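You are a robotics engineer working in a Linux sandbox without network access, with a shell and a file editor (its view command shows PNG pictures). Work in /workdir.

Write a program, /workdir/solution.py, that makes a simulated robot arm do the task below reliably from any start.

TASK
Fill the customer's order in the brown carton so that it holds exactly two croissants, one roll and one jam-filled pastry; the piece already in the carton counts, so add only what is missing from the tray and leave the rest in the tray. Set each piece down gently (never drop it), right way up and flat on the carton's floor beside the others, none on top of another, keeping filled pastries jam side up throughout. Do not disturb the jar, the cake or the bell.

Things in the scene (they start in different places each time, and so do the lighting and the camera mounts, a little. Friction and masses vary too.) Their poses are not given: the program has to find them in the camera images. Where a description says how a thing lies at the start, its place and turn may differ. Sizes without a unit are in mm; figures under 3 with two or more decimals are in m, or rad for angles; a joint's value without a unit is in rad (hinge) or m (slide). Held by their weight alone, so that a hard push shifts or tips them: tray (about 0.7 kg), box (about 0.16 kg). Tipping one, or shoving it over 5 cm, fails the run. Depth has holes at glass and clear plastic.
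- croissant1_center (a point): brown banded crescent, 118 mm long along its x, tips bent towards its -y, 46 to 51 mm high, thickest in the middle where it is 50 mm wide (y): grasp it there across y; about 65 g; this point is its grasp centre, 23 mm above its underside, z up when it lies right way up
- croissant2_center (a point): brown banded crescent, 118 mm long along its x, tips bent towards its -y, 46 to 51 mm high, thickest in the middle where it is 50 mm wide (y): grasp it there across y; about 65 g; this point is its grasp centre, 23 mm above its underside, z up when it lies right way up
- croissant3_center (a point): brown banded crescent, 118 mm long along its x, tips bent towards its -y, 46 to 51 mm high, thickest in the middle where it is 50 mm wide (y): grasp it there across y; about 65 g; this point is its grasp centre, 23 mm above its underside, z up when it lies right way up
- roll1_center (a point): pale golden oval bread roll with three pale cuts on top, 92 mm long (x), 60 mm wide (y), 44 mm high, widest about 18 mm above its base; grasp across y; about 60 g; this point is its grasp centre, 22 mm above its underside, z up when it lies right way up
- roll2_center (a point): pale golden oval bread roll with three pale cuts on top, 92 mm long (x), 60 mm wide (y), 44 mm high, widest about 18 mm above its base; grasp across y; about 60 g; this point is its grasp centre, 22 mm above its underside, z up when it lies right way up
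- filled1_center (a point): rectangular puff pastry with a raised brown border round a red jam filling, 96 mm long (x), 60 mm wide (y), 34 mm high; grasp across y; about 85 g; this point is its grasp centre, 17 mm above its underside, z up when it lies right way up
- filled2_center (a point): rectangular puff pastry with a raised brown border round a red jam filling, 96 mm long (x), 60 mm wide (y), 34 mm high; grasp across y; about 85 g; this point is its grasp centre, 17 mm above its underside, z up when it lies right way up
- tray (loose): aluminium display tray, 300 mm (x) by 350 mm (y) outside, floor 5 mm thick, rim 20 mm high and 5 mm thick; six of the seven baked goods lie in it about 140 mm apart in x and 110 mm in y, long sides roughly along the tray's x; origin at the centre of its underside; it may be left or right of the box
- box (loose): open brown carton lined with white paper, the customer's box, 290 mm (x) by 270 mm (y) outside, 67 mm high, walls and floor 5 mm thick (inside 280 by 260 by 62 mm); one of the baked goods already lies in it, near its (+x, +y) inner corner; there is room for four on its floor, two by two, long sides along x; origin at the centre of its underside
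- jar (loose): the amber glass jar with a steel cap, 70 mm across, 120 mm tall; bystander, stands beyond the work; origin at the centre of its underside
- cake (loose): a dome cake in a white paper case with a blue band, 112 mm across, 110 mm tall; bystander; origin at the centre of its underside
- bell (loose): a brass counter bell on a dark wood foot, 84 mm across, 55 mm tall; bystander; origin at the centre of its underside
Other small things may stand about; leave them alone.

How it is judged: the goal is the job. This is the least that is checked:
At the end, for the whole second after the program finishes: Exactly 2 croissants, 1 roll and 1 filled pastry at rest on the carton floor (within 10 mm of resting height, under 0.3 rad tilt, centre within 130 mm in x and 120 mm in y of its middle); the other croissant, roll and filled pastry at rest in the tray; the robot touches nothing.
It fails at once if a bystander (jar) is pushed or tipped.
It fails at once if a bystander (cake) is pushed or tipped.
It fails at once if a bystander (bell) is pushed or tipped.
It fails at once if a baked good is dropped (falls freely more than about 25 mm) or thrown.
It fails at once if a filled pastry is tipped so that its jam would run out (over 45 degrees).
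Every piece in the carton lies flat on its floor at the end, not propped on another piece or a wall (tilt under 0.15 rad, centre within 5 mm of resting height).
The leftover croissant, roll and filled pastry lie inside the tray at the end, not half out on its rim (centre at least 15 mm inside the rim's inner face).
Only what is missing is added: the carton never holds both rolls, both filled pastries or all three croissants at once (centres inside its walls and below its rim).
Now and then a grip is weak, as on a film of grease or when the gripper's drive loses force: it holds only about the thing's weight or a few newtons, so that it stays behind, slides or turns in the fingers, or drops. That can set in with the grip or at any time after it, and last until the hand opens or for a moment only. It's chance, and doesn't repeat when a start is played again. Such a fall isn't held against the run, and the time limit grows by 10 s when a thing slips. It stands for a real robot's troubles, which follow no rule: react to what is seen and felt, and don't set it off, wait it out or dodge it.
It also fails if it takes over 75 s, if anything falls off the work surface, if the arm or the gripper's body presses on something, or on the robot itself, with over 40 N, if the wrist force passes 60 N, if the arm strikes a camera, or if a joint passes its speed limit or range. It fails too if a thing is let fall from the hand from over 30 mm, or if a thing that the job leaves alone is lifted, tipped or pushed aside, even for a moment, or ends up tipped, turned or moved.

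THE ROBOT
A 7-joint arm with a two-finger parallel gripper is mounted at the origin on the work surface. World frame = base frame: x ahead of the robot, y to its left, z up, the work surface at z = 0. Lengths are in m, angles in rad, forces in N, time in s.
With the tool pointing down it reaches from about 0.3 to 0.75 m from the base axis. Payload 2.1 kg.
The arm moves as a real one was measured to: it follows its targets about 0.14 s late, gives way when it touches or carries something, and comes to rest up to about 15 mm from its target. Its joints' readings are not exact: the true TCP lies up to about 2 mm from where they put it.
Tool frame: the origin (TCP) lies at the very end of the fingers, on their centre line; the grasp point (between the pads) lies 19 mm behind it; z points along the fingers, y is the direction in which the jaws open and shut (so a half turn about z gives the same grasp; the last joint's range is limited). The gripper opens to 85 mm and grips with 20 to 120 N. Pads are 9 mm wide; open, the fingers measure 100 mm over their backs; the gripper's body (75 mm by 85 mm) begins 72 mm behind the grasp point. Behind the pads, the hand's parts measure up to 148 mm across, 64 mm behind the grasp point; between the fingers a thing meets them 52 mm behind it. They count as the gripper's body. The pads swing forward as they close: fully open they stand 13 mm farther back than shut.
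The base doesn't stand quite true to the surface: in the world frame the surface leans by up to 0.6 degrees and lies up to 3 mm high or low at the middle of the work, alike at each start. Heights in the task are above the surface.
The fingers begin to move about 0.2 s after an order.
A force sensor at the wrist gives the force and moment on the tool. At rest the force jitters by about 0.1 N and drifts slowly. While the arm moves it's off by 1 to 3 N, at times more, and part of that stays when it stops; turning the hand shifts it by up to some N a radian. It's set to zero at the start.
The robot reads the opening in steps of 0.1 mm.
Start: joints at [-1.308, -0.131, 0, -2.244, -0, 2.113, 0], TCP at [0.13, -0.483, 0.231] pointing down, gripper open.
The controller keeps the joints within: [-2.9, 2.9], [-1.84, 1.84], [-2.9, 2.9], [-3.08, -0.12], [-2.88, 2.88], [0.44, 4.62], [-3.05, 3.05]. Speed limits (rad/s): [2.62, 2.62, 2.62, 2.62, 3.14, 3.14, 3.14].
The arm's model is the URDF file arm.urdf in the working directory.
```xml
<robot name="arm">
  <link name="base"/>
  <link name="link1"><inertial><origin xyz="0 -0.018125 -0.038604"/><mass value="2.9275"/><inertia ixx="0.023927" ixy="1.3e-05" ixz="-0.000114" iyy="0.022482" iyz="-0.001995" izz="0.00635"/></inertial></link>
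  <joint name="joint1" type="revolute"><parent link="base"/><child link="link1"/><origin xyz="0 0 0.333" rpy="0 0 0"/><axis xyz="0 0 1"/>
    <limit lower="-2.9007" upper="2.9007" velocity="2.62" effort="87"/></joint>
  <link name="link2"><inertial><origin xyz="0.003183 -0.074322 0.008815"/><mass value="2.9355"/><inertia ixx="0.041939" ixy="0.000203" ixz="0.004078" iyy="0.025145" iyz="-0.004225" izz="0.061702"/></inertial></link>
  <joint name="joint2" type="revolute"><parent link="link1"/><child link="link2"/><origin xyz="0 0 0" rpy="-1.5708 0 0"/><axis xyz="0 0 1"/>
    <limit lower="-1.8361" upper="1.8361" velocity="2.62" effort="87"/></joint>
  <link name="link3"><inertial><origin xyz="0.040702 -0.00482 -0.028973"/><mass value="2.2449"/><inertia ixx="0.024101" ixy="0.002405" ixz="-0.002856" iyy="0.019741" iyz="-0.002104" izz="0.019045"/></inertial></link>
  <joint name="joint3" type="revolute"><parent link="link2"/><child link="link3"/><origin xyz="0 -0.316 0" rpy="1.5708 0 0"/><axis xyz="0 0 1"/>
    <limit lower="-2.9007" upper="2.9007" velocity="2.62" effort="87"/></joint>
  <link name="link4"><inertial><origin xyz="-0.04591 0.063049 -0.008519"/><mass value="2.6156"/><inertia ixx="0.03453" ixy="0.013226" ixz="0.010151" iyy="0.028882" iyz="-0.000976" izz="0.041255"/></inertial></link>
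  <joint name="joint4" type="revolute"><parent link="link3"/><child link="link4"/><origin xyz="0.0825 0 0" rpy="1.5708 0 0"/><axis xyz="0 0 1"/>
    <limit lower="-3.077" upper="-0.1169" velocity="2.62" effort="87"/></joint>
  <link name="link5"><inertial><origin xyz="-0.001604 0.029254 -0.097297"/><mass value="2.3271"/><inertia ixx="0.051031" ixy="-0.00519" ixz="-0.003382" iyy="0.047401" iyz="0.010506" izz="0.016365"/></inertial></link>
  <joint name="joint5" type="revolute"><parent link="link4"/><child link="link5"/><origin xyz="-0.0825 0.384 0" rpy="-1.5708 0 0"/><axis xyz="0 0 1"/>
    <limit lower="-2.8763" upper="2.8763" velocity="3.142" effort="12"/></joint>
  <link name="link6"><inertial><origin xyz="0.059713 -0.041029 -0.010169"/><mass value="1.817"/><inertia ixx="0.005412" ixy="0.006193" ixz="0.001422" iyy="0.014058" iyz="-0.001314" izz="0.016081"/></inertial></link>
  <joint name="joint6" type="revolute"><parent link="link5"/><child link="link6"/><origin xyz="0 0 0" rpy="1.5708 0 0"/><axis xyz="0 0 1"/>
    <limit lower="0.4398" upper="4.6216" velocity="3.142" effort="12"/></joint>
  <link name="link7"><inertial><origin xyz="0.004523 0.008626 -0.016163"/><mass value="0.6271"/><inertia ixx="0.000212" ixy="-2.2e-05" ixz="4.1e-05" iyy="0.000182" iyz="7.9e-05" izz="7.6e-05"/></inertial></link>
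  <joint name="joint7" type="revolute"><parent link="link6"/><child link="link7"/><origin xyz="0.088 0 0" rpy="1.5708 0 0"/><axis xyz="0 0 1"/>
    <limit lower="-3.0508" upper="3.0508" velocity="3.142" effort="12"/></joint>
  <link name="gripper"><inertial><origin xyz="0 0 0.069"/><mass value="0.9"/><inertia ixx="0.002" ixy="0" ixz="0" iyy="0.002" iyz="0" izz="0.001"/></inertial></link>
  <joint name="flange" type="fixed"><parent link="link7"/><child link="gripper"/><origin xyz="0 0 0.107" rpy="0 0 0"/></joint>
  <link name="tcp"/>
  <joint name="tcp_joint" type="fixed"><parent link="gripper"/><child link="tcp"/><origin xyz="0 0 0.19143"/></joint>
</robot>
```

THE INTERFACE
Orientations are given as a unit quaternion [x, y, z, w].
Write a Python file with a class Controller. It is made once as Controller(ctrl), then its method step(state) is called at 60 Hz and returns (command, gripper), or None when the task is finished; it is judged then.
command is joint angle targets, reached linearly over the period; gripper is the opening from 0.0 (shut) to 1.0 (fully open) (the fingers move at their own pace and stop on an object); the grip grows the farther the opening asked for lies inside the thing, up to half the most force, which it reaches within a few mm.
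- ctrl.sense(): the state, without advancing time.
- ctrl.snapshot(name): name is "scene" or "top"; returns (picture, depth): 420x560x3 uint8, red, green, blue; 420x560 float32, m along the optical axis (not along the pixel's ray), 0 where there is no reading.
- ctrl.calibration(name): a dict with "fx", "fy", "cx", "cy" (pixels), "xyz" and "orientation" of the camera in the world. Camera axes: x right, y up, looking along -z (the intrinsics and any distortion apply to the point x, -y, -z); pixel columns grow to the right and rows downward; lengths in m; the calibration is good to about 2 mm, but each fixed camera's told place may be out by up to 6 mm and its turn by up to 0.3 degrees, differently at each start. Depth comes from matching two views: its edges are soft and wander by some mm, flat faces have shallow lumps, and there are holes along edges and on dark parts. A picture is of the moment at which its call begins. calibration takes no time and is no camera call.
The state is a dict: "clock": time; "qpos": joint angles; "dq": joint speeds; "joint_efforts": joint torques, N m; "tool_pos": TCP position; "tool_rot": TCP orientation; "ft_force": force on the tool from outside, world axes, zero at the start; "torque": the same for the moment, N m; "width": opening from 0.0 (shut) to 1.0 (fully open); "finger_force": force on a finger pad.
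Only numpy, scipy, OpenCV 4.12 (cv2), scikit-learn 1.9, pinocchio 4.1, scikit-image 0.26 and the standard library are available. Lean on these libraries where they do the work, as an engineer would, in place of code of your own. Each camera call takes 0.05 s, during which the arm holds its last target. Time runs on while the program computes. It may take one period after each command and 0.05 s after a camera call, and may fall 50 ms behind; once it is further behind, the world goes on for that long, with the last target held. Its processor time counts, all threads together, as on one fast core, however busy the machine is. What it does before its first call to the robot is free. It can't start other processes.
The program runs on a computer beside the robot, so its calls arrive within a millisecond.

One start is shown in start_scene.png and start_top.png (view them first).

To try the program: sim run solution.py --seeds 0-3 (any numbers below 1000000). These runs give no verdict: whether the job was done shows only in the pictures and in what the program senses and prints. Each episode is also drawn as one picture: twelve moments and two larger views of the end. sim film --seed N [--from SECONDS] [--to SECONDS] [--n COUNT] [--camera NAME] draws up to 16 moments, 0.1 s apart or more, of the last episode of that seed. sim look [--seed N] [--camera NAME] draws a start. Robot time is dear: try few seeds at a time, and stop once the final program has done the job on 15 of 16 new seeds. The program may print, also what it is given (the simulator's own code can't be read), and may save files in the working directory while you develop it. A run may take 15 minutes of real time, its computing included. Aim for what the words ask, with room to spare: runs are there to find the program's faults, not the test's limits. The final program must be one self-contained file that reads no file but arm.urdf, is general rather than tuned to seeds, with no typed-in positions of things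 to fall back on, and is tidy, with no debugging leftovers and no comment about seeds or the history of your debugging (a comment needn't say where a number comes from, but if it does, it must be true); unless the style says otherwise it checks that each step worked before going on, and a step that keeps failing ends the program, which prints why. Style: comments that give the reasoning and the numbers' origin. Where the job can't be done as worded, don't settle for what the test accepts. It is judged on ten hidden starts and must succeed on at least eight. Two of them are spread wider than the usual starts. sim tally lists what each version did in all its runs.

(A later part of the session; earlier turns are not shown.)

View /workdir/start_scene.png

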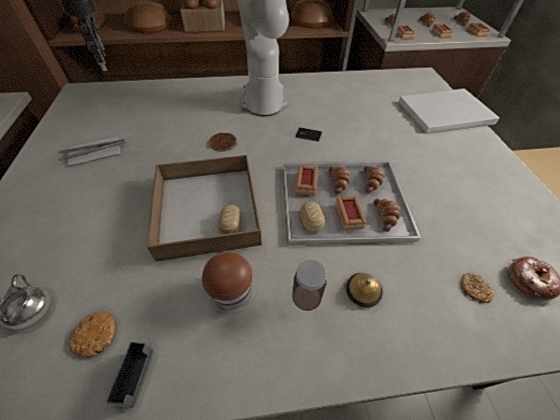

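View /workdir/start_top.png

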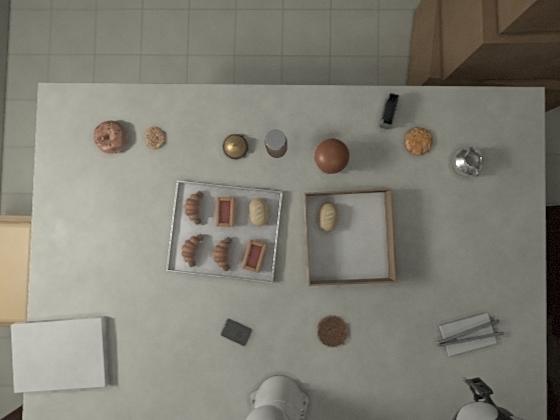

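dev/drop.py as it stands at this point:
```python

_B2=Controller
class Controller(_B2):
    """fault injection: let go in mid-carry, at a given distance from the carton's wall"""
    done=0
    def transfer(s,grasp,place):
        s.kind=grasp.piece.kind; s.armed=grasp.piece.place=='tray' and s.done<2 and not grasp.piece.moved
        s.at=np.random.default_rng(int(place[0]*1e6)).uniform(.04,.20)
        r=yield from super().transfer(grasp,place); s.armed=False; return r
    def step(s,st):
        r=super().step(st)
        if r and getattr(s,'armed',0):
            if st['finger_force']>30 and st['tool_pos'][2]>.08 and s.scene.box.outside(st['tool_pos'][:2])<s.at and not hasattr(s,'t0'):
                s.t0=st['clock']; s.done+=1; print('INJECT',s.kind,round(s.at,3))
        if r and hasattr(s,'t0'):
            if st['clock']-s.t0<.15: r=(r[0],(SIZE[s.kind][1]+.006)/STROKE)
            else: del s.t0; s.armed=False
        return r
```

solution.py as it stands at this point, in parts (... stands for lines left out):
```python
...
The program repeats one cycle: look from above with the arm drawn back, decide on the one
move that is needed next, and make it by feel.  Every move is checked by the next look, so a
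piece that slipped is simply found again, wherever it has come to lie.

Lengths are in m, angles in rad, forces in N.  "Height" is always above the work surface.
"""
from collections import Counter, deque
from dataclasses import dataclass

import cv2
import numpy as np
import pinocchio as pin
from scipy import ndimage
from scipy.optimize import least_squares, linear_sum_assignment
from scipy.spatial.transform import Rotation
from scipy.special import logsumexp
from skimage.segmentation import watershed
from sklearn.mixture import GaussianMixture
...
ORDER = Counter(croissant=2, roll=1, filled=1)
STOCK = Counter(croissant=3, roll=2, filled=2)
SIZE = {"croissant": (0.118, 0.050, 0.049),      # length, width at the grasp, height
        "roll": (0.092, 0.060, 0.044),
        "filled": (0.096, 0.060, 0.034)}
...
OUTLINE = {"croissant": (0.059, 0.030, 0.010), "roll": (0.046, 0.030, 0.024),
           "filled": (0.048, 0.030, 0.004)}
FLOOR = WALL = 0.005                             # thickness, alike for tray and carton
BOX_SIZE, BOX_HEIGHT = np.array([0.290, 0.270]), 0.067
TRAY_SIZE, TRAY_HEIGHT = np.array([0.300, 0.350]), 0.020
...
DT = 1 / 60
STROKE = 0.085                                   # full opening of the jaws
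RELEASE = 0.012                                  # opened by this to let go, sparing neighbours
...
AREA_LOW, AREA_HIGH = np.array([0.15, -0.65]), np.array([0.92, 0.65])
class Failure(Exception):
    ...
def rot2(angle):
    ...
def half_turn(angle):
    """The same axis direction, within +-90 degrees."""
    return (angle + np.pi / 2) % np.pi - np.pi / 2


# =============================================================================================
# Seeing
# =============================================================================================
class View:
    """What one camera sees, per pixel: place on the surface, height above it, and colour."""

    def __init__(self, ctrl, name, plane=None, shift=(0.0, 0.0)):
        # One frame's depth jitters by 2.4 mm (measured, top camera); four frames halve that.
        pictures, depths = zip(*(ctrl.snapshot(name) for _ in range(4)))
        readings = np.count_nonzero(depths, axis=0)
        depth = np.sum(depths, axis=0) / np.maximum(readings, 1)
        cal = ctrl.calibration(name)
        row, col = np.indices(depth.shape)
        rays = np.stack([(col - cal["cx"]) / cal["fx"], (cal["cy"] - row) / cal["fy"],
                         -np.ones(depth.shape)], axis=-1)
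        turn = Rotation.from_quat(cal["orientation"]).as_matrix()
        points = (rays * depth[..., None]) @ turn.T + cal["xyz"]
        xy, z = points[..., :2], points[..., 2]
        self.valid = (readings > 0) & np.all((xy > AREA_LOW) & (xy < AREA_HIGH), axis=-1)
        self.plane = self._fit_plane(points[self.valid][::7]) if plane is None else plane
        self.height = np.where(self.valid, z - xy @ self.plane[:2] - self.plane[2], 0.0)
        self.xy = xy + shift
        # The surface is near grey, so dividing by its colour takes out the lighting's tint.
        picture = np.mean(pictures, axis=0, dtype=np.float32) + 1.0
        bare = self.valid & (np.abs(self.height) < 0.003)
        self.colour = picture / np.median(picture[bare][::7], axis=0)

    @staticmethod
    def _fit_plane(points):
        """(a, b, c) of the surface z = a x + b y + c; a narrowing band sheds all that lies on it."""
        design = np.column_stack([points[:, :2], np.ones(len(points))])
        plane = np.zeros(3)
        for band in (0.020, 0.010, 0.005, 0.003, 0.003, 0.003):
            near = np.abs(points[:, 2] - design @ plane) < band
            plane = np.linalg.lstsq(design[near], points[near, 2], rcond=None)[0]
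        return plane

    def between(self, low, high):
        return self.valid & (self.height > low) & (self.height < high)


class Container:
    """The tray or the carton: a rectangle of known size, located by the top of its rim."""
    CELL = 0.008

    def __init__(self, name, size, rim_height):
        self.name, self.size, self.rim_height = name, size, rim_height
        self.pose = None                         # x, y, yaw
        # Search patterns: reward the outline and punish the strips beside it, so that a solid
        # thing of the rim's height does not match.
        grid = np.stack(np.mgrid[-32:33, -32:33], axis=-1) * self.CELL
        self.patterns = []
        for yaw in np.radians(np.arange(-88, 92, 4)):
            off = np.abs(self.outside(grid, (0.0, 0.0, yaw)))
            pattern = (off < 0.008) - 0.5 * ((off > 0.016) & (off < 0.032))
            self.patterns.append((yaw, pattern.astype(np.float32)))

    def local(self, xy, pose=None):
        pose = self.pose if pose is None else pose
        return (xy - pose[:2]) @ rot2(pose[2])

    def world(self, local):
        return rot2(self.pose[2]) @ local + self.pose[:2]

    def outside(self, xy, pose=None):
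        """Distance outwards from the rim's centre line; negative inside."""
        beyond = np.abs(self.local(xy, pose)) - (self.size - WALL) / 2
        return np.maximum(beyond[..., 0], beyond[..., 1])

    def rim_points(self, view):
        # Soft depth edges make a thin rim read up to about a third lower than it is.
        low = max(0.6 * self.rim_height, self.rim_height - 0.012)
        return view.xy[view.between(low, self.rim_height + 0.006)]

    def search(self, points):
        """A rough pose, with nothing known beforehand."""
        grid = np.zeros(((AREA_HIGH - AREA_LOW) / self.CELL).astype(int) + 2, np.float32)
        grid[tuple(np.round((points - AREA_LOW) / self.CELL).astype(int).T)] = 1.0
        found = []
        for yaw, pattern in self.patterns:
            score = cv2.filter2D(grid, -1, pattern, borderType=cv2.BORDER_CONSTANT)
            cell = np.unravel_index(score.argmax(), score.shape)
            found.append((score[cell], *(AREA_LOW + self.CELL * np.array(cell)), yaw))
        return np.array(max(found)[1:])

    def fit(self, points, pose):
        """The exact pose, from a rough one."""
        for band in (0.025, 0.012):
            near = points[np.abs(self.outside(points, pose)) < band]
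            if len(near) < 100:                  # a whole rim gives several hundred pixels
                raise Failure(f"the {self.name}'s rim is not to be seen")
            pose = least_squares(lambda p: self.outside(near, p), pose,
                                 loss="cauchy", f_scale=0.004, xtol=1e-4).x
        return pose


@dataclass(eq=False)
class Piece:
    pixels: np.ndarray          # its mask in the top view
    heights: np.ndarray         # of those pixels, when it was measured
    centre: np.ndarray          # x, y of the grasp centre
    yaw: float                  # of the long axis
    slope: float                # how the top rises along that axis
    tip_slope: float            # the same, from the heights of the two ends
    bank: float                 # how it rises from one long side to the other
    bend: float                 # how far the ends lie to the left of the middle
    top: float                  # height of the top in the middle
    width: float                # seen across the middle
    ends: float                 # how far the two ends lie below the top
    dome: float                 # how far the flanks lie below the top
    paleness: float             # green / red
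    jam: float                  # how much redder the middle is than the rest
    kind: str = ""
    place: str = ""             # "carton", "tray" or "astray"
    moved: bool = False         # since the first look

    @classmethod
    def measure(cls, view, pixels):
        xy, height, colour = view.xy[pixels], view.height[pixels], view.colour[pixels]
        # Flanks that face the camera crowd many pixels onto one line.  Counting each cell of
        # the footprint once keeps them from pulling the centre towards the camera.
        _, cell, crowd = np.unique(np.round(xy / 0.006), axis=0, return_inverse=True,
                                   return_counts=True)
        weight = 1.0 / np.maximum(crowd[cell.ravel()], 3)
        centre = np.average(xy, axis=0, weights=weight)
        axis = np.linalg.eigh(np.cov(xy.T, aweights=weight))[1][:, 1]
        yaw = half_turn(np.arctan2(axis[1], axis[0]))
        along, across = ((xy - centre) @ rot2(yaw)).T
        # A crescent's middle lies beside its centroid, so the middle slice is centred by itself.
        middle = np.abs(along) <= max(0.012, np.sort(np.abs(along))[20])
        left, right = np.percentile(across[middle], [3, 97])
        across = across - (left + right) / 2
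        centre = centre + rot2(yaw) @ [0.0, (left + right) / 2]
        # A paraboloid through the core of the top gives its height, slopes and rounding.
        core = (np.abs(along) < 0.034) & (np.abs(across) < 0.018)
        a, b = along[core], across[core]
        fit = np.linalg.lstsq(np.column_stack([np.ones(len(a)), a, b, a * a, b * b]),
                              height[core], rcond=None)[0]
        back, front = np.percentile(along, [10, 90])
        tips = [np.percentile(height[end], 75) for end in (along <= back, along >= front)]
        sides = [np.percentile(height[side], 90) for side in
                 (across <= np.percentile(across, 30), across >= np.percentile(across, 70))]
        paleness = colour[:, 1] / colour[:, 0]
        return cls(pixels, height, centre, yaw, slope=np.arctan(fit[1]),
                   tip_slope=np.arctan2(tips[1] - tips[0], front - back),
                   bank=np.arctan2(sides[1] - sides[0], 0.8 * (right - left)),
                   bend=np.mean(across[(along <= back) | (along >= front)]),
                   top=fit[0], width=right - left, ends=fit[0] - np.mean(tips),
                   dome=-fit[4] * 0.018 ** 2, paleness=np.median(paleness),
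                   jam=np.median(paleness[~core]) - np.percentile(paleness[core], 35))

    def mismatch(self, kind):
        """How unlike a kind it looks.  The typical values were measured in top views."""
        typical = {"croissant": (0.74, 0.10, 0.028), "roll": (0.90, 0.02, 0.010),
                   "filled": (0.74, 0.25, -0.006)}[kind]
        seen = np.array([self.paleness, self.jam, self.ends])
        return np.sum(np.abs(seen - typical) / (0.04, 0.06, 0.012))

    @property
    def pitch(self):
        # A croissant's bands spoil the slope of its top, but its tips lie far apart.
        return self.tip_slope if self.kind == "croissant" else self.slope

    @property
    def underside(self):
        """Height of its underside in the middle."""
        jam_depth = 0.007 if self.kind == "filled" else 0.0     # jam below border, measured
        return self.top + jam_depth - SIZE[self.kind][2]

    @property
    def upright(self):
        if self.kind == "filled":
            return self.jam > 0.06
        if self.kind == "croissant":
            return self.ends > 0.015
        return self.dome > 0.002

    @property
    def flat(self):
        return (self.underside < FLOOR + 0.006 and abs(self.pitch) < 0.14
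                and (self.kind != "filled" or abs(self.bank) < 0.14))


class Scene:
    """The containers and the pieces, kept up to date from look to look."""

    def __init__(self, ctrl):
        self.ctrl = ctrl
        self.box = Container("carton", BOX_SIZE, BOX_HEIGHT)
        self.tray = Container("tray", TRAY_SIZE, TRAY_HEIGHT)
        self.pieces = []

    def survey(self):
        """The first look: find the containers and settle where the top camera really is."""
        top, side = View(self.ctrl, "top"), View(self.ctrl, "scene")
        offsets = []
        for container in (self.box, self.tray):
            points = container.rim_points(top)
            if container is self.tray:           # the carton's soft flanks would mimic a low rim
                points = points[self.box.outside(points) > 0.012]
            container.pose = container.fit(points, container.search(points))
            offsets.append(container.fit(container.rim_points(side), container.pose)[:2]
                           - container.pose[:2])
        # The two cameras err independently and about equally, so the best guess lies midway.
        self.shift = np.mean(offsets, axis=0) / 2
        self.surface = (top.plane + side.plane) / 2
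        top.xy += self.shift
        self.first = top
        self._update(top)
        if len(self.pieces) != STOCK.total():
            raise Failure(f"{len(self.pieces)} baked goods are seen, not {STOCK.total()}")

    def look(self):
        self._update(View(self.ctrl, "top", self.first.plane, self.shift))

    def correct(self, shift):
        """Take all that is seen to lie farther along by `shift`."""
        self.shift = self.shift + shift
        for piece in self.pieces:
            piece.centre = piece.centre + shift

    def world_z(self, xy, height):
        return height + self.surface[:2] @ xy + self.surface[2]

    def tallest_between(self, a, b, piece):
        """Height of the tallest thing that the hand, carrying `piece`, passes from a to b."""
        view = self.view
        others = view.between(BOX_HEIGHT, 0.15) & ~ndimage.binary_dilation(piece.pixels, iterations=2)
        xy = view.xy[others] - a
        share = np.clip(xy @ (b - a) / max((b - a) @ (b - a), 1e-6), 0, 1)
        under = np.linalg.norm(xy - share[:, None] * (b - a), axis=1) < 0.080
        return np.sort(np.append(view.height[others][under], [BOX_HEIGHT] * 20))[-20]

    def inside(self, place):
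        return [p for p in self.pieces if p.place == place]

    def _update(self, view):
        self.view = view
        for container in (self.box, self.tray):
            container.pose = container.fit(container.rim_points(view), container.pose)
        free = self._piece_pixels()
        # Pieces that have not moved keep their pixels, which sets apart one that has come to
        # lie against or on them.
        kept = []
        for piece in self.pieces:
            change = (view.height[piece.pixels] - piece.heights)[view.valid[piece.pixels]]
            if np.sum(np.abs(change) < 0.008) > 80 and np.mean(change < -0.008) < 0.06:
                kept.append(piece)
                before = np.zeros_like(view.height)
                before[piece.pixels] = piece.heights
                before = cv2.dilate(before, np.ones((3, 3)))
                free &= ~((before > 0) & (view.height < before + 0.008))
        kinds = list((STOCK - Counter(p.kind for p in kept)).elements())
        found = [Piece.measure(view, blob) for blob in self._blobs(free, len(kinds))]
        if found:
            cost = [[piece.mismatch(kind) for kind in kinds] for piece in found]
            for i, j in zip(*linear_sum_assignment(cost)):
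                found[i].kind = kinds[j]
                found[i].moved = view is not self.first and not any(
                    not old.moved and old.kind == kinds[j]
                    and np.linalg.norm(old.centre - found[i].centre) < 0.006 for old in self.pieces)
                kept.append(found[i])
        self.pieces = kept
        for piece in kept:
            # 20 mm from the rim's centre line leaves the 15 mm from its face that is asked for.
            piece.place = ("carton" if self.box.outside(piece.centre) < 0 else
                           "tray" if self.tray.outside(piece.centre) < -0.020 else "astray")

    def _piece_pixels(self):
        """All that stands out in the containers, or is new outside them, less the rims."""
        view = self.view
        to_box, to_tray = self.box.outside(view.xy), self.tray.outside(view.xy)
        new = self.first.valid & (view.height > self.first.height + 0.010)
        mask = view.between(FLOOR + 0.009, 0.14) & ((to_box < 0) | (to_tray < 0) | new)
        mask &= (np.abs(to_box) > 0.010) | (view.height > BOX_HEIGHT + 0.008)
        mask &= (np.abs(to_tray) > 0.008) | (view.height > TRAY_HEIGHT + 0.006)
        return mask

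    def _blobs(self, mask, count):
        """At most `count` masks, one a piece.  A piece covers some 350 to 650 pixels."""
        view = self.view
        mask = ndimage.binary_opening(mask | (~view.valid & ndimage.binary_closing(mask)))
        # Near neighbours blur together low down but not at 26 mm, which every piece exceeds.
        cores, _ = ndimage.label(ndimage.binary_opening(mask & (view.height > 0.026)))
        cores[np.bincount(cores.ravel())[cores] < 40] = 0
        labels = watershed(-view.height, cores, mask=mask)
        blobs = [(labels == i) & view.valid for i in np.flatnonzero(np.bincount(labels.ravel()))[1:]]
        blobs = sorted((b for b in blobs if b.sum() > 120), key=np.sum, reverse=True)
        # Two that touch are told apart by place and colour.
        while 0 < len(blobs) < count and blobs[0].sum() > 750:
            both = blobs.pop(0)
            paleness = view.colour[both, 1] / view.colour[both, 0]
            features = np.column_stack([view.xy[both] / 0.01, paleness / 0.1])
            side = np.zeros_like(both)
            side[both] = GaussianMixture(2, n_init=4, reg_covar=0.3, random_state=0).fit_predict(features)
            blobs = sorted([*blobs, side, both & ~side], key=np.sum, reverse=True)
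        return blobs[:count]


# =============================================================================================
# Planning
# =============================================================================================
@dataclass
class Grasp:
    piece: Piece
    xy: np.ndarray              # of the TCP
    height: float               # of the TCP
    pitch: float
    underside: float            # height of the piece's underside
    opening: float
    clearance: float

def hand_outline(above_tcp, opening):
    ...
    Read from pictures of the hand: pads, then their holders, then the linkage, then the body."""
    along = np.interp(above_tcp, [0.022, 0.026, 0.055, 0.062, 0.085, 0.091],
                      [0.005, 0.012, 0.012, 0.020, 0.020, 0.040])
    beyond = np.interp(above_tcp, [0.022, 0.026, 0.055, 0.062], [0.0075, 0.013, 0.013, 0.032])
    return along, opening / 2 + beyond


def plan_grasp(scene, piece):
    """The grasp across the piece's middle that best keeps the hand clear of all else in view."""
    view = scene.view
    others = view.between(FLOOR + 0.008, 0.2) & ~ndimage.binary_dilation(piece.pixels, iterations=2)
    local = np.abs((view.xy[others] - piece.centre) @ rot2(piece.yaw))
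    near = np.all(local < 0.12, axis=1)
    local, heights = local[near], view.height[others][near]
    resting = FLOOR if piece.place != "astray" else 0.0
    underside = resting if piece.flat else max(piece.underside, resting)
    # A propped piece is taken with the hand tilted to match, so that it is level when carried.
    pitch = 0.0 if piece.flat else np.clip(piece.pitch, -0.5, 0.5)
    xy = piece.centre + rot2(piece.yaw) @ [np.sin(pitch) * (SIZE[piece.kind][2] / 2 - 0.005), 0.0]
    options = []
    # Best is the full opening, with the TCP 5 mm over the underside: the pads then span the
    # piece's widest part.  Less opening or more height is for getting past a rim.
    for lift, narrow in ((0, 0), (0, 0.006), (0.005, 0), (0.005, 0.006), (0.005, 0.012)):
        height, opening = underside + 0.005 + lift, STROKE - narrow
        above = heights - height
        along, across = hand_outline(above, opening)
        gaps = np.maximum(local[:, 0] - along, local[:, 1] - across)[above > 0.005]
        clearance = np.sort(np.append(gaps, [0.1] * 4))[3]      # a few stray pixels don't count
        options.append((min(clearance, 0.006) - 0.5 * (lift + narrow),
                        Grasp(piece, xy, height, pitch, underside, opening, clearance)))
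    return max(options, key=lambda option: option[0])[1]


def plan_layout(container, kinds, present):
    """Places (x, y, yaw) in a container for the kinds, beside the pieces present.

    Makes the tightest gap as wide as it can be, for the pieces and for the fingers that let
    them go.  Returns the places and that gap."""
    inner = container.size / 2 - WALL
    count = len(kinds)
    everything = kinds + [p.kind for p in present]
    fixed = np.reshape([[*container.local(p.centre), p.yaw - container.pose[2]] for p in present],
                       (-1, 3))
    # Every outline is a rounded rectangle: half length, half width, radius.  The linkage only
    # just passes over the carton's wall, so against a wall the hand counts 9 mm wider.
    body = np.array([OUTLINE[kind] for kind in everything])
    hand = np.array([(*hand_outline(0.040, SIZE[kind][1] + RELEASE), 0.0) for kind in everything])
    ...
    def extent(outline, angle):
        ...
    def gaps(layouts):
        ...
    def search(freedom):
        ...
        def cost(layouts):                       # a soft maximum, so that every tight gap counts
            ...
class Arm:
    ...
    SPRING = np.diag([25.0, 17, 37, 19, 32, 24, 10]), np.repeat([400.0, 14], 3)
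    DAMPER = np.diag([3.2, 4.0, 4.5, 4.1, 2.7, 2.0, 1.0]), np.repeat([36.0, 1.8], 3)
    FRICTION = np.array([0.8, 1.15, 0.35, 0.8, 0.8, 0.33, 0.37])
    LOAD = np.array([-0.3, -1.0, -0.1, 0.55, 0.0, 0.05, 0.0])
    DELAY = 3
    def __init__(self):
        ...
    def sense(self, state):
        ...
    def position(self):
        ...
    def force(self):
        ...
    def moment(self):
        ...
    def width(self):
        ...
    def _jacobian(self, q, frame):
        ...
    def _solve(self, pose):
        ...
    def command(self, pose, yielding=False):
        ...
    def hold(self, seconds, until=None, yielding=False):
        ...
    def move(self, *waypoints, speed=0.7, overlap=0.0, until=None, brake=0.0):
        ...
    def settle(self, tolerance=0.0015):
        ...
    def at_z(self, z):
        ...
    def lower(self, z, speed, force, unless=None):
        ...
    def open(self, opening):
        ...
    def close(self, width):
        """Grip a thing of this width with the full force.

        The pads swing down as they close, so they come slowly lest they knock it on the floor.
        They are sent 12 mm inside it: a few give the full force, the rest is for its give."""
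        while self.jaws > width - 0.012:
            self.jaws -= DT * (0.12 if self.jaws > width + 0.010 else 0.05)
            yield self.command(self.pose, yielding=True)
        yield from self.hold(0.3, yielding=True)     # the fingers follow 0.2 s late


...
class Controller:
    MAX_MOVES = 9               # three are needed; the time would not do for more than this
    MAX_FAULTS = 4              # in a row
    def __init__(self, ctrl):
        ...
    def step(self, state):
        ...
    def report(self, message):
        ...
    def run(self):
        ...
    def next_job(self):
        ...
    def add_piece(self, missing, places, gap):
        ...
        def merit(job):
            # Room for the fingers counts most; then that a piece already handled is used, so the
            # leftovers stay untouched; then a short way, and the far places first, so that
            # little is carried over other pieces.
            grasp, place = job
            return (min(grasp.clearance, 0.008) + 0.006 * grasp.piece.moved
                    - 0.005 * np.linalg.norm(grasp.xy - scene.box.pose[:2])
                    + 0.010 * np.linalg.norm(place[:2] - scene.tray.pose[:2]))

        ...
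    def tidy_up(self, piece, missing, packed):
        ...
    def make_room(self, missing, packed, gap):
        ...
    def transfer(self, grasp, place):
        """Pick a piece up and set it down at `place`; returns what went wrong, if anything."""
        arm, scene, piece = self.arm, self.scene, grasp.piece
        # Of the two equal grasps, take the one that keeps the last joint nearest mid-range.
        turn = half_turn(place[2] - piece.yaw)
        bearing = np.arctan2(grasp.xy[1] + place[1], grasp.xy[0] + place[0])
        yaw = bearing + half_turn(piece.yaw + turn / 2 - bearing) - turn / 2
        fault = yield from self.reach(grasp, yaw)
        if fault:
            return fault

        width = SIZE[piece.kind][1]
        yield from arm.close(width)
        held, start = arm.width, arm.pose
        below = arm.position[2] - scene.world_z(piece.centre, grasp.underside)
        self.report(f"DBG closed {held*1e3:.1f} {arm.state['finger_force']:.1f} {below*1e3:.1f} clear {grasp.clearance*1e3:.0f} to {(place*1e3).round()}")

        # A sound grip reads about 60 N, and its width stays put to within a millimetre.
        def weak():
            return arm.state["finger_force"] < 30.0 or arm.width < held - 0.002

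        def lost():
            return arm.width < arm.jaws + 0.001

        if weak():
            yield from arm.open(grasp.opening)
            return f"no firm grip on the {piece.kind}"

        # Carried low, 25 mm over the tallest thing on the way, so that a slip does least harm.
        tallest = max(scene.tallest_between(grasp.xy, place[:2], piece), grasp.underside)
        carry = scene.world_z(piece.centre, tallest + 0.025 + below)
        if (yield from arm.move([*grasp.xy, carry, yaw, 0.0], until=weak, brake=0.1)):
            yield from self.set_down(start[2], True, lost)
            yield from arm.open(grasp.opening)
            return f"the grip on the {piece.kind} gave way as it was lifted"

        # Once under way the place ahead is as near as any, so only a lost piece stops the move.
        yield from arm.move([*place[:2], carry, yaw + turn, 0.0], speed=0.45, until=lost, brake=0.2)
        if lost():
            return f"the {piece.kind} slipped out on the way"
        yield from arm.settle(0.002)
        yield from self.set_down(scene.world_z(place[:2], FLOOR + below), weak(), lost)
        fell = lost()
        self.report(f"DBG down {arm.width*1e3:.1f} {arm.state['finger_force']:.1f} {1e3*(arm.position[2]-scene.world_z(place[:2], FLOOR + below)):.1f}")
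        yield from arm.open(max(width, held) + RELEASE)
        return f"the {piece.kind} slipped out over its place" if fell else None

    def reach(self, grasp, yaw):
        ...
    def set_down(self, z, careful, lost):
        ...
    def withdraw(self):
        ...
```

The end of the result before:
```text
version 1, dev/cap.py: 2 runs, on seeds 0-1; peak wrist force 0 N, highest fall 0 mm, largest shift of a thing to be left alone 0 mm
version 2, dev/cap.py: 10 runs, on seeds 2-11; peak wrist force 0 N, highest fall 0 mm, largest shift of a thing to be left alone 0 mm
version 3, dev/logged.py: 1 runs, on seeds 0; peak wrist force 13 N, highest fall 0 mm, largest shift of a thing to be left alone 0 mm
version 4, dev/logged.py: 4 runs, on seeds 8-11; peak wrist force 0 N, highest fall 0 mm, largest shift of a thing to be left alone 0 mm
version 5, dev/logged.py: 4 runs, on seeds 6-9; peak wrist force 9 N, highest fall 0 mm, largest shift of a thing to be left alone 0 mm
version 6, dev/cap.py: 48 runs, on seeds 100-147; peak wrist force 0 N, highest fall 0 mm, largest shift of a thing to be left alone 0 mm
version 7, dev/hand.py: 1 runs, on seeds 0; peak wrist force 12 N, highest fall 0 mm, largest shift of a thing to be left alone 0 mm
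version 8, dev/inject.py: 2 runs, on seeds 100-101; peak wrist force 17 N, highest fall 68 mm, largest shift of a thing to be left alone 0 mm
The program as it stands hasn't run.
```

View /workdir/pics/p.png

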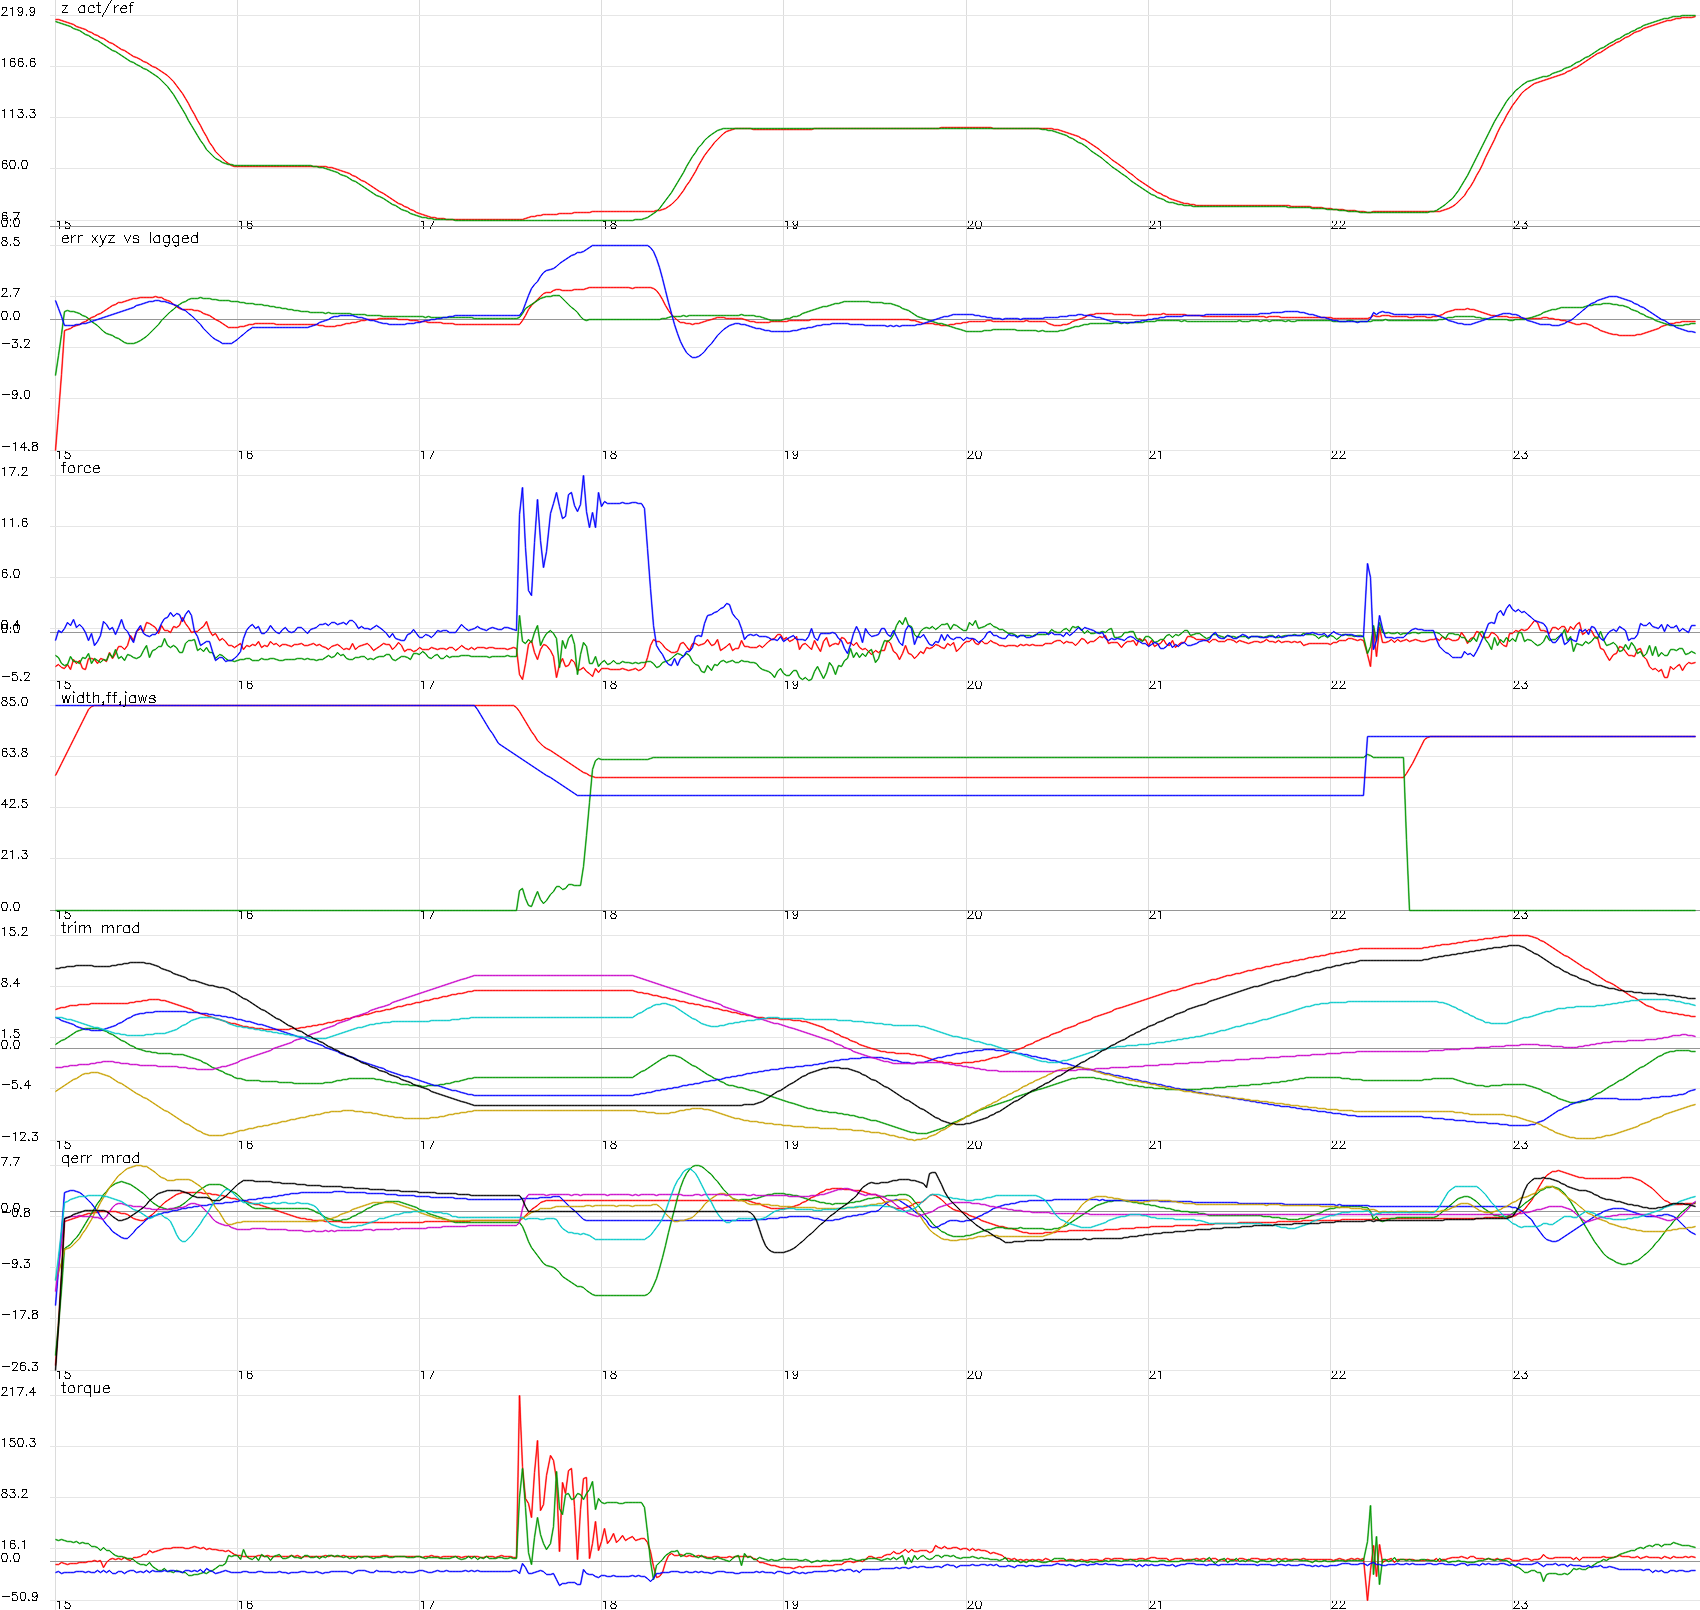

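```bash
cd /workdir; python - <<'E'
s=open('solution.py').read()
def rep(a,b):
    global s
    assert s.count(a)==1,a
    s=s.replace(a,b)
def between(a,b,new):
    global s
    i=s.index(a);j=s.index(b,i) if b else len(s);s=s[:i]+new+s[j:]
rep('''    def rim_points(self, view):''','''    def rim_model(self):
        """Points (x, y, height) along both top edges of the rim, about 1 mm apart."""
        side = np.linspace(-1, 1, 300)
        square = np.vstack([np.column_stack(pair) for end in (-np.ones(300), np.ones(300))
                            for pair in ((side, end), (end, side))])
        xy = self.world(np.vstack([square * (self.size / 2 - inset) for inset in (0, WALL)]))
        return np.column_stack([xy, np.full(len(xy), self.rim_height)])

    def rim_points(self, view):''')
rep('return rot2(self.pose[2]) @ local + self.pose[:2]','return local @ rot2(self.pose[2]).T + self.pose[:2]')
rep('''    def tallest_between(self, a, b, piece):
        """Height of the tallest thing that the hand, carrying `piece`, passes from a to b."""
        view = self.view
        others = view.between(BOX_HEIGHT, 0.15) & ~ndimage.binary_dilation(piece.pixels, iterations=2)
        xy = view.xy[others] - a
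        share = np.clip(xy @ (b - a) / max((b - a) @ (b - a), 1e-6), 0, 1)
        under = np.linalg.norm(xy - share[:, None] * (b - a), axis=1) < 0.080
        return np.sort(np.append(view.height[others][under], [BOX_HEIGHT] * 20))[-20]
''','''    def obstacles(self, piece):
        """Points (x, y, height) of all that stands up, other than `piece`.

        The thin rims read too low and too broad, so their known shapes stand in for them."""
        view = self.view
        seen = view.between(FLOOR + 0.009, 0.15)
        seen &= ~ndimage.binary_dilation(piece.pixels, iterations=2) & ~self._rim_pixels()
        return np.vstack([np.column_stack([view.xy[seen], view.height[seen]]),
                          self.box.rim_model(), self.tray.rim_model()])
''')
between('    def _piece_pixels','    def _blobs','''    def _rim_pixels(self):
        """The rims, with the 10 mm to each side over which their depth is smeared."""
        view = self.view
        return np.any([(np.abs(c.outside(view.xy)) < 0.010) & (view.height < c.rim_height + 0.007)
                       for c in (self.box, self.tray)], axis=0)

    def _piece_pixels(self):
        """All that stands out in the containers, or is new outside them."""
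        view = self.view
        within = (self.box.outside(view.xy) < 0) | (self.tray.outside(view.xy) < 0)
        new = self.first.valid & (view.height > self.first.height + 0.010)
        return view.between(FLOOR + 0.009, 0.14) & (within | new) & ~self._rim_pixels()

''')
between('def plan_grasp','def plan_layout','''def plan_grasp(scene, piece):
    """The grasp across the piece's middle that best keeps the hand clear of all else."""
    _, width, thickness = SIZE[piece.kind]
    points = scene.obstacles(piece)
    local = np.abs((points[:, :2] - piece.centre) @ rot2(piece.yaw))
    resting = 0.0 if piece.place == "astray" else FLOOR
    underside = resting if piece.flat and piece.place != "astray" else max(piece.underside, resting)
    # A propped piece is taken with the hand tilted to match, so that it is level when carried.
    pitch = 0.0 if piece.flat else np.clip(piece.pitch, -0.5, 0.5)
    xy = piece.centre + rot2(piece.yaw) @ [np.sin(pitch) * (thickness / 2 - 0.005), 0.0]
    # Best is the full opening, with the TCP 5 mm over the underside: the pads then span the
    # piece's widest part.  Less opening gets past a neighbour; 9 mm higher clears the tray's rim.
    options = []
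    for lift, opening in product((0.0, 0.009), np.arange(STROKE, width + 0.008, -0.003)):
        height = underside + 0.005 + lift
        above = points[:, 2] - height
        along, across = hand_outline(above, opening)
        gaps = np.maximum(local[:, 0] - along, local[:, 1] - across)[above > 0.002]
        clearance = np.partition(np.append(gaps, [0.1] * 4), 3)[3]   # not for 3 stray pixels
        margin = min(clearance, (opening - width) / 2 - 0.003, 0.009)
        options.append((margin - 0.5 * lift + 0.01 * opening,
                        Grasp(piece, xy, height, pitch, underside, opening, clearance, margin)))
    return max(options, key=lambda option: option[0])[1]


def tallest_on_way(scene, piece, goal):
    """Height of the tallest thing within the hand's reach as it carries the piece to `goal`."""
    points = scene.obstacles(piece)
    xy, way = points[:, :2] - piece.centre, goal - piece.centre
    share = np.clip(xy @ way / max(way @ way, 1e-6), 0, 1)
    under = np.linalg.norm(xy - share[:, None] * way, axis=1) < 0.075
    return np.sort(np.append(points[under, 2], [BOX_HEIGHT] * 10))[-10]


''')
rep('''    clearance: float
''','''    clearance: float            # between the hand and other things
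    margin: float               # how far the aim may be off, up to what is ample
''')
rep('scene.tallest_between(grasp.xy, place[:2], piece)','tallest_on_way(scene, piece, place[:2])')
rep('from dataclasses import dataclass\n','from dataclasses import dataclass\nfrom itertools import product\n')
rep('min(grasp.clearance, 0.008) + 0.006 * grasp.piece.moved','grasp.margin - 0.5 * (grasp.height - grasp.underside) + 0.005 * grasp.piece.moved')
between('        while self.jaws > width - 0.012','\n\n# ====','''        rest, waited = self.force[2], 0.0
        while waited < 0.3:                      # the fingers follow 0.2 s late
            if self.jaws > width - 0.012:
                self.jaws -= DT * (0.12 if self.jaws > width + 0.010 else 0.05)
            else:
                waited += DT
            # Should they come down on something, the hand rises so as not to drag it along.
            rise = 0.04 * DT if self.force[2] - rest > 4.0 else 0.0
            yield self.command(self.at_z(self.pose[2] + rise), yielding=True)
''')
open('solution.py','w').write(s)
E
OMP_NUM_THREADS=1 python dev/off.py | cut -c1-60,88- | awk 'NR%3==0 || NR>60'
sed -i 's/uniform(.04,.20)/uniform(.11,.17)/' dev/drop.py
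cat solution.py dev/wrap.py dev/drop.py > dev/inject.py; sim run dev/inject.py --seeds 103-106
```

```text
data/c11_513760.pkl t 1.10 0.15 0.25 0.17 gap 0.021 [ 3. -1.f6/79/10', 'f29/85/10', 'r10/85/10', 'r28/85/10', 'c10/82/10', 'c9/85/10']
data/c3_516945.pkl t 1.46 0.20 0.40 0.26 gap 0.021 [ 0. -1.]24/85/10', 'f18/85/10', 'r8/82/10', 'r19/85/10', 'c11/85/10', 'c9/85/10']
data/c6_503859.pkl t 1.51 0.24 0.51 0.23 gap 0.015 [-1.  2.]25/85/10', 'r10/85/10', 'r10/85/10', 'c9/73/10', 'c9/85/10', 'c23/85/10']
data/c9_544087.pkl t 1.40 0.18 0.88 0.27 gap 0.007 [2. 1.] [79/10', 'r26/85/10', 'r7/79/10', 'c9/73/10', 'c8/76/10', 'c28/85/10']
data/d21_516593.pkl t 1.14 0.12 0.25 0.24 gap 0.016 [-3. -3.f8/82/10', 'f25/85/10', 'r17/85/10', 'c9/76/10', 'c9/79/10', 'c11/85/10']
data/d24_513110.pkl t 1.08 0.14 0.24 0.16 gap 0.017 [-6. -6.f10/85/10', 'f10/85/10', 'r20/85/10', 'c10/76/10', 'c16/85/10', 'c14/85/10']
data/d27_522164.pkl t 1.06 0.15 0.28 0.19 gap 0.022 [2. 8.] 4/85/10', 'f13/85/10', 'r23/85/10', 'r11/85/10', 'c9/82/10', 'c12/85/10']
data/d30_545498.pkl t 0.94 0.09 0.22 0.12 gap 0.014 [-2.  4.f6/79/10', 'r5/76/10', 'r29/85/10', 'c14/85/10', 'c9/82/10', 'c21/85/10']
data/d33_518185.pkl t 0.95 0.12 0.47 0.12 gap 0.012 [-6. -1.f6/82/10', 'r15/85/10', 'r8/85/10', 'c22/85/10', 'c25/85/10', 'c15/85/10']
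data/d36_522122.pkl t 0.98 0.13 0.23 0.14 gap 0.019 [-1. -2.f23/85/10', 'r11/85/10', 'r6/82/10', 'c35/85/10', 'c9/73/10', 'c12/85/10']
data/d39_529234.pkl t 0.99 0.14 0.25 0.17 gap 0.021 [-0.  2.f14/85/10', 'f6/76/10', 'r27/85/10', 'r8/85/10', 'c20/85/10', 'c13/85/10']
data/d42_511213.pkl t 1.17 0.16 0.24 0.13 gap 0.021 [3. 2.] 2/85/10', 'f27/85/10', 'r6/82/10', 'r8/85/10', 'c9/76/10', 'c17/85/10']
data/d45_549086.pkl t 1.07 0.14 0.50 0.29 gap 0.018 [-6.  4.f21/85/10', 'f15/85/10', 'r9/85/10', 'c9/79/10', 'c16/85/10', 'c13/85/10']
data/d48_544073.pkl t 1.44 0.20 0.50 0.20 gap 0.014 [ 3. -3.f6/82/10', 'f19/85/10', 'r20/85/10', 'c14/85/10', 'c12/85/10', 'c10/85/10']
data/d51_524900.pkl t 1.68 0.23 0.53 0.27 gap 0.022 [ 0. -0.f10/85/10', 'f8/82/10', 'r6/82/10', 'r23/85/10', 'c22/85/10', 'c12/85/10']
data/d54_529454.pkl t 1.07 0.16 0.28 0.19 gap 0.017 [-1.  3.f9/85/10', 'f18/85/10', 'r14/85/10', 'c27/85/10', 'c9/76/10', 'c9/76/10']
data/d57_548063.pkl t 1.25 0.14 0.26 0.19 gap 0.020 [-0. -3.f8/82/10', 'f27/85/10', 'r9/85/10', 'c9/73/10', 'c9/76/10', 'c23/85/10']
data/d60_548588.pkl t 1.14 0.16 0.30 0.19 gap 0.021 [ 1. -4.f10/85/10', 'f14/85/10', 'r6/79/10', 'r7/82/10', 'c21/85/10', 'c27/85/10']
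data/d63_512788.pkl t 1.27 0.17 0.31 0.19 gap 0.022 [ 1. -0. ['f25/85/10', 'f20/85/10', 'r6/82/10', 'c9/76/10', 'c13/85/10', 'c8/73/10']
data/d66_544361.pkl t 0.94 0.11 0.23 0.15 gap 0.015 [7. 4.] 6/85/10', 'r6/79/10', 'r8/82/10', 'c8/73/10', 'c26/85/10', 'c14/85/10']
pitch bank under width ends dome pale jam px
croissant 180
[[ -0.058   0.055   0.004   0.044   0.025   0.008   0.708        1.   ]
 [  0.001   0.193   0.006   0.049   0.028   0.011   0.744        1.   ]
 [  0.068   0.346   0.008   0.055   0.031   0.014   0.814        1.   ]]
roll 120
[[ -0.061  -0.133   0.005   0.053   0.008   0.004   0.882  -     1.   ]
 [ -0.      0.008   0.006   0.058   0.01    0.005   0.902        1.   ]
 [  0.049   0.128   0.008   0.065   0.013   0.008   0.932        1.   ]]
filled 120
[[ -0.058  -0.051   0.003   0.056  -0.008  -0.005   0.697        1.   ]
 [  0.001  -0.005   0.005   0.061  -0.006  -0.003   0.747        1.   ]
 [  0.042   0.04    0.007   0.069  -0.003  -0.001   0.809        1.   ]]
seed 103: ran (19.83 s, 2.08 s of it while the program computed)
  peaks (forces smoothed over 0.04 s; joint_speed as a share of its limit): {'wrist_N': 9.41, 'joint_speed': 0.6}
  printed:
      0.0 s: adding a croissant, with 22 mm to spare in the carton
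      4.9 s: DBG closed 48.5 61.5 6.0 clear 9 to [431.  44.  44.]
    INJECT croissant 0.157
      6.4 s: the croissant slipped out on the way
      7.7 s: a croissant lies badly; putting it into the carton
       croissant astray xy  490  -63 yaw  0.09 pitch  0.02 bank  0.21 under  1.9 w 40 ends  25 dome 10.8 pale 0.69 jam 0.07 bend -7 up flat
      9.7 s: a finger met something as it came down by the croissant
     11.2 s: a croissant lies badly; putting it into the carton
     13.1 s: a finger met something as it came down by the croissant
     14.6 s: a croissant lies badly; putting it into the carton
     16.4 s: a finger met something as it came down by the croissant
     17.9 s: a croissant lies badly; putting it into the carton
     17.9 s: giving up: not done after 4 moves, of which the last 4 failed
    data/r527670.pkl
seed 104: ran (31.32 s, 1.91 s of it while the program computed)
  peaks (forces smoothed over 0.04 s; joint_speed as a share of its limit): {'wrist_N': 25.49, 'joint_speed': 0.71}
  printed:
      0.0 s: adding a croissant, with 21 mm to spare in the carton
      5.0 s: DBG closed 48.5 61.8 6.0 clear 10 to [ 434. -180.  -20.]
    INJECT croissant 0.135
      7.8 s: DBG down 47.7 63.5 31.6
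      9.5 s: adding a filled, with 22 mm to spare in the carton
       croissant carton xy  435 -178 yaw  0.03 pitch  0.05 bank  0.06 under  7.0 w 52 ends  27 dome 10.3 pale 0.71 jam 0.08 bend -9 up flat
     13.7 s: DBG closed 57.8 64.0 6.2 clear 13 to [ 565. -174.  -19.]
    INJECT filled 0.125
     15.3 s: the filled slipped out on the way
     16.7 s: a filled lies badly; putting it into the tray
       croissant carton xy  549  -84 yaw -0.09 pitch  0.03 bank  0.14 under  6.0 w 52 ends  27 dome 11.1 pale 0.70 jam 0.07 bend -14 up flat
       filled    carton xy  579  -43 yaw -0.24 pitch  0.00 bank  0.02 under 41.5 w 35 ends   6 dome 26.0 pale 0.80 jam 0.05 bend -3 OVER PROPPED
     20.1 s: DBG closed 47.5 1.0 11.0 clear 0 to [501. 195. -87.]
     20.4 s: no firm grip on the filled
     22.0 s: a filled lies badly; putting it into the tray
       filled    carton xy  579  -41 yaw -0.24 pitch -0.00 bank -0.01 under 41.9 w 35 ends   5 dome 26.5 pale 0.80 jam 0.04 bend -2 OVER PROPPED
     24.2 s: a finger met something as it came down by the filled
     25.8 s: a filled lies badly; putting it into the tray
     28.0 s: a finger met something as it came down by the filled
     29.6 s: a filled lies badly; putting it into the tray
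     29.6 s: giving up: not done after 5 moves, of which the last 4 failed
    data/r540662.pkl
seed 105: ran (38.83 s, 2.47 s of it while the program computed)
  peaks (forces smoothed over 0.04 s; joint_speed as a share of its limit): {'wrist_N': 27.33, 'joint_speed': 0.76}
  printed:
      0.0 s: adding a croissant, with 17 mm to spare in the carton
      5.5 s: DBG closed 48.0 61.7 6.2 clear 14 to [ 416. -178.    2.]
    INJECT croissant 0.146
      7.3 s: the croissant slipped out on the way
      8.5 s: a croissant lies badly; putting it into the tray
       croissant astray xy  503   89 yaw -0.96 pitch  0.00 bank -0.11 under  1.3 w 45 ends  -2 dome 10.5 pale 0.72 jam 0.06 bend -13 OVER flat
     12.8 s: DBG closed 44.1 61.1 6.4 clear 13 to [547. 220.  -2.]
     16.5 s: DBG down 44.1 62.3 1.1
     18.4 s: adding a filled, with 17 mm to spare in the carton
       croissant tray   xy  550  225 yaw  0.01 pitch -0.02 bank -0.02 under  6.0 w 51 ends  -0 dome 11.8 pale 0.72 jam 0.09 bend -13 OVER flat
     21.8 s: DBG closed 59.3 9.2 6.5 clear 11 to [ 545. -174.    2.]
     22.1 s: no firm grip on the filled
     23.5 s: adding a filled, with 18 mm to spare in the carton
     26.8 s: DBG closed 57.1 64.2 6.3 clear 11 to [ 545. -174.    4.]
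    INJECT filled 0.149
     28.5 s: the filled slipped out on the way
     29.8 s: a filled lies badly; putting it into the carton
       filled    astray xy  479   39 yaw -0.02 pitch  0.01 bank  0.01 under  0.1 w 54 ends  -6 dome -2.4 pale 0.68 jam 0.25 bend 0 up flat
       roll      carton xy  534  -70 yaw -0.10 pitch -0.01 bank  0.00 under  6.7 w 61 ends  12 dome  5.1 pale 0.89 jam 0.01 bend 1 up flat
     31.9 s: a finger met something as it came down by the filled
     33.4 s: a filled lies badly; putting it into the carton
     35.4 s: a finger met something as it came down by the filled
     36.9 s: a filled lies badly; putting it into the carton
     36.9 s: giving up: not done after 6 moves, of which the last 4 failed
    data/r513110.pkl
seed 106: ran (20.42 s, 1.97 s of it while the program computed)
  peaks (forces smoothed over 0.04 s; joint_speed as a share of its limit): {'wrist_N': 17.83, 'joint_speed': 0.54}
  printed:
      0.0 s: adding a croissant, with 16 mm to spare in the carton
      4.9 s: DBG closed 48.3 61.5 6.1 clear 11 to [459. 251. -76.]
    INJECT croissant 0.138
      6.5 s: the croissant slipped out on the way
      7.8 s: a croissant lies badly; putting it into the carton
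       croissant astray xy  532   29 yaw -0.15 pitch -0.04 bank  0.18 under  0.9 w 45 ends  25 dome  8.6 pale 0.71 jam 0.08 bend -10 up flat
     10.0 s: a finger met something as it came down by the croissant
     11.5 s: a croissant lies badly; putting it into the carton
     13.5 s: a finger met something as it came down by the croissant
     15.1 s: a croissant lies badly; putting it into the carton
     17.1 s: a finger met something as it came down by the croissant
     18.6 s: a croissant lies badly; putting it into the carton
     18.6 s: giving up: not done after 4 moves, of which the last 4 failed
    data/r514262.pkl
seed 103 drawn, picture: /workdir/pics/film_76_103.png
seed 104 drawn, picture: /workdir/pics/film_76_104.png
seed 105 drawn, picture: /workdir/pics/film_76_105.png
seed 106 drawn, picture: /workdir/pics/film_76_106.png
4 run
```

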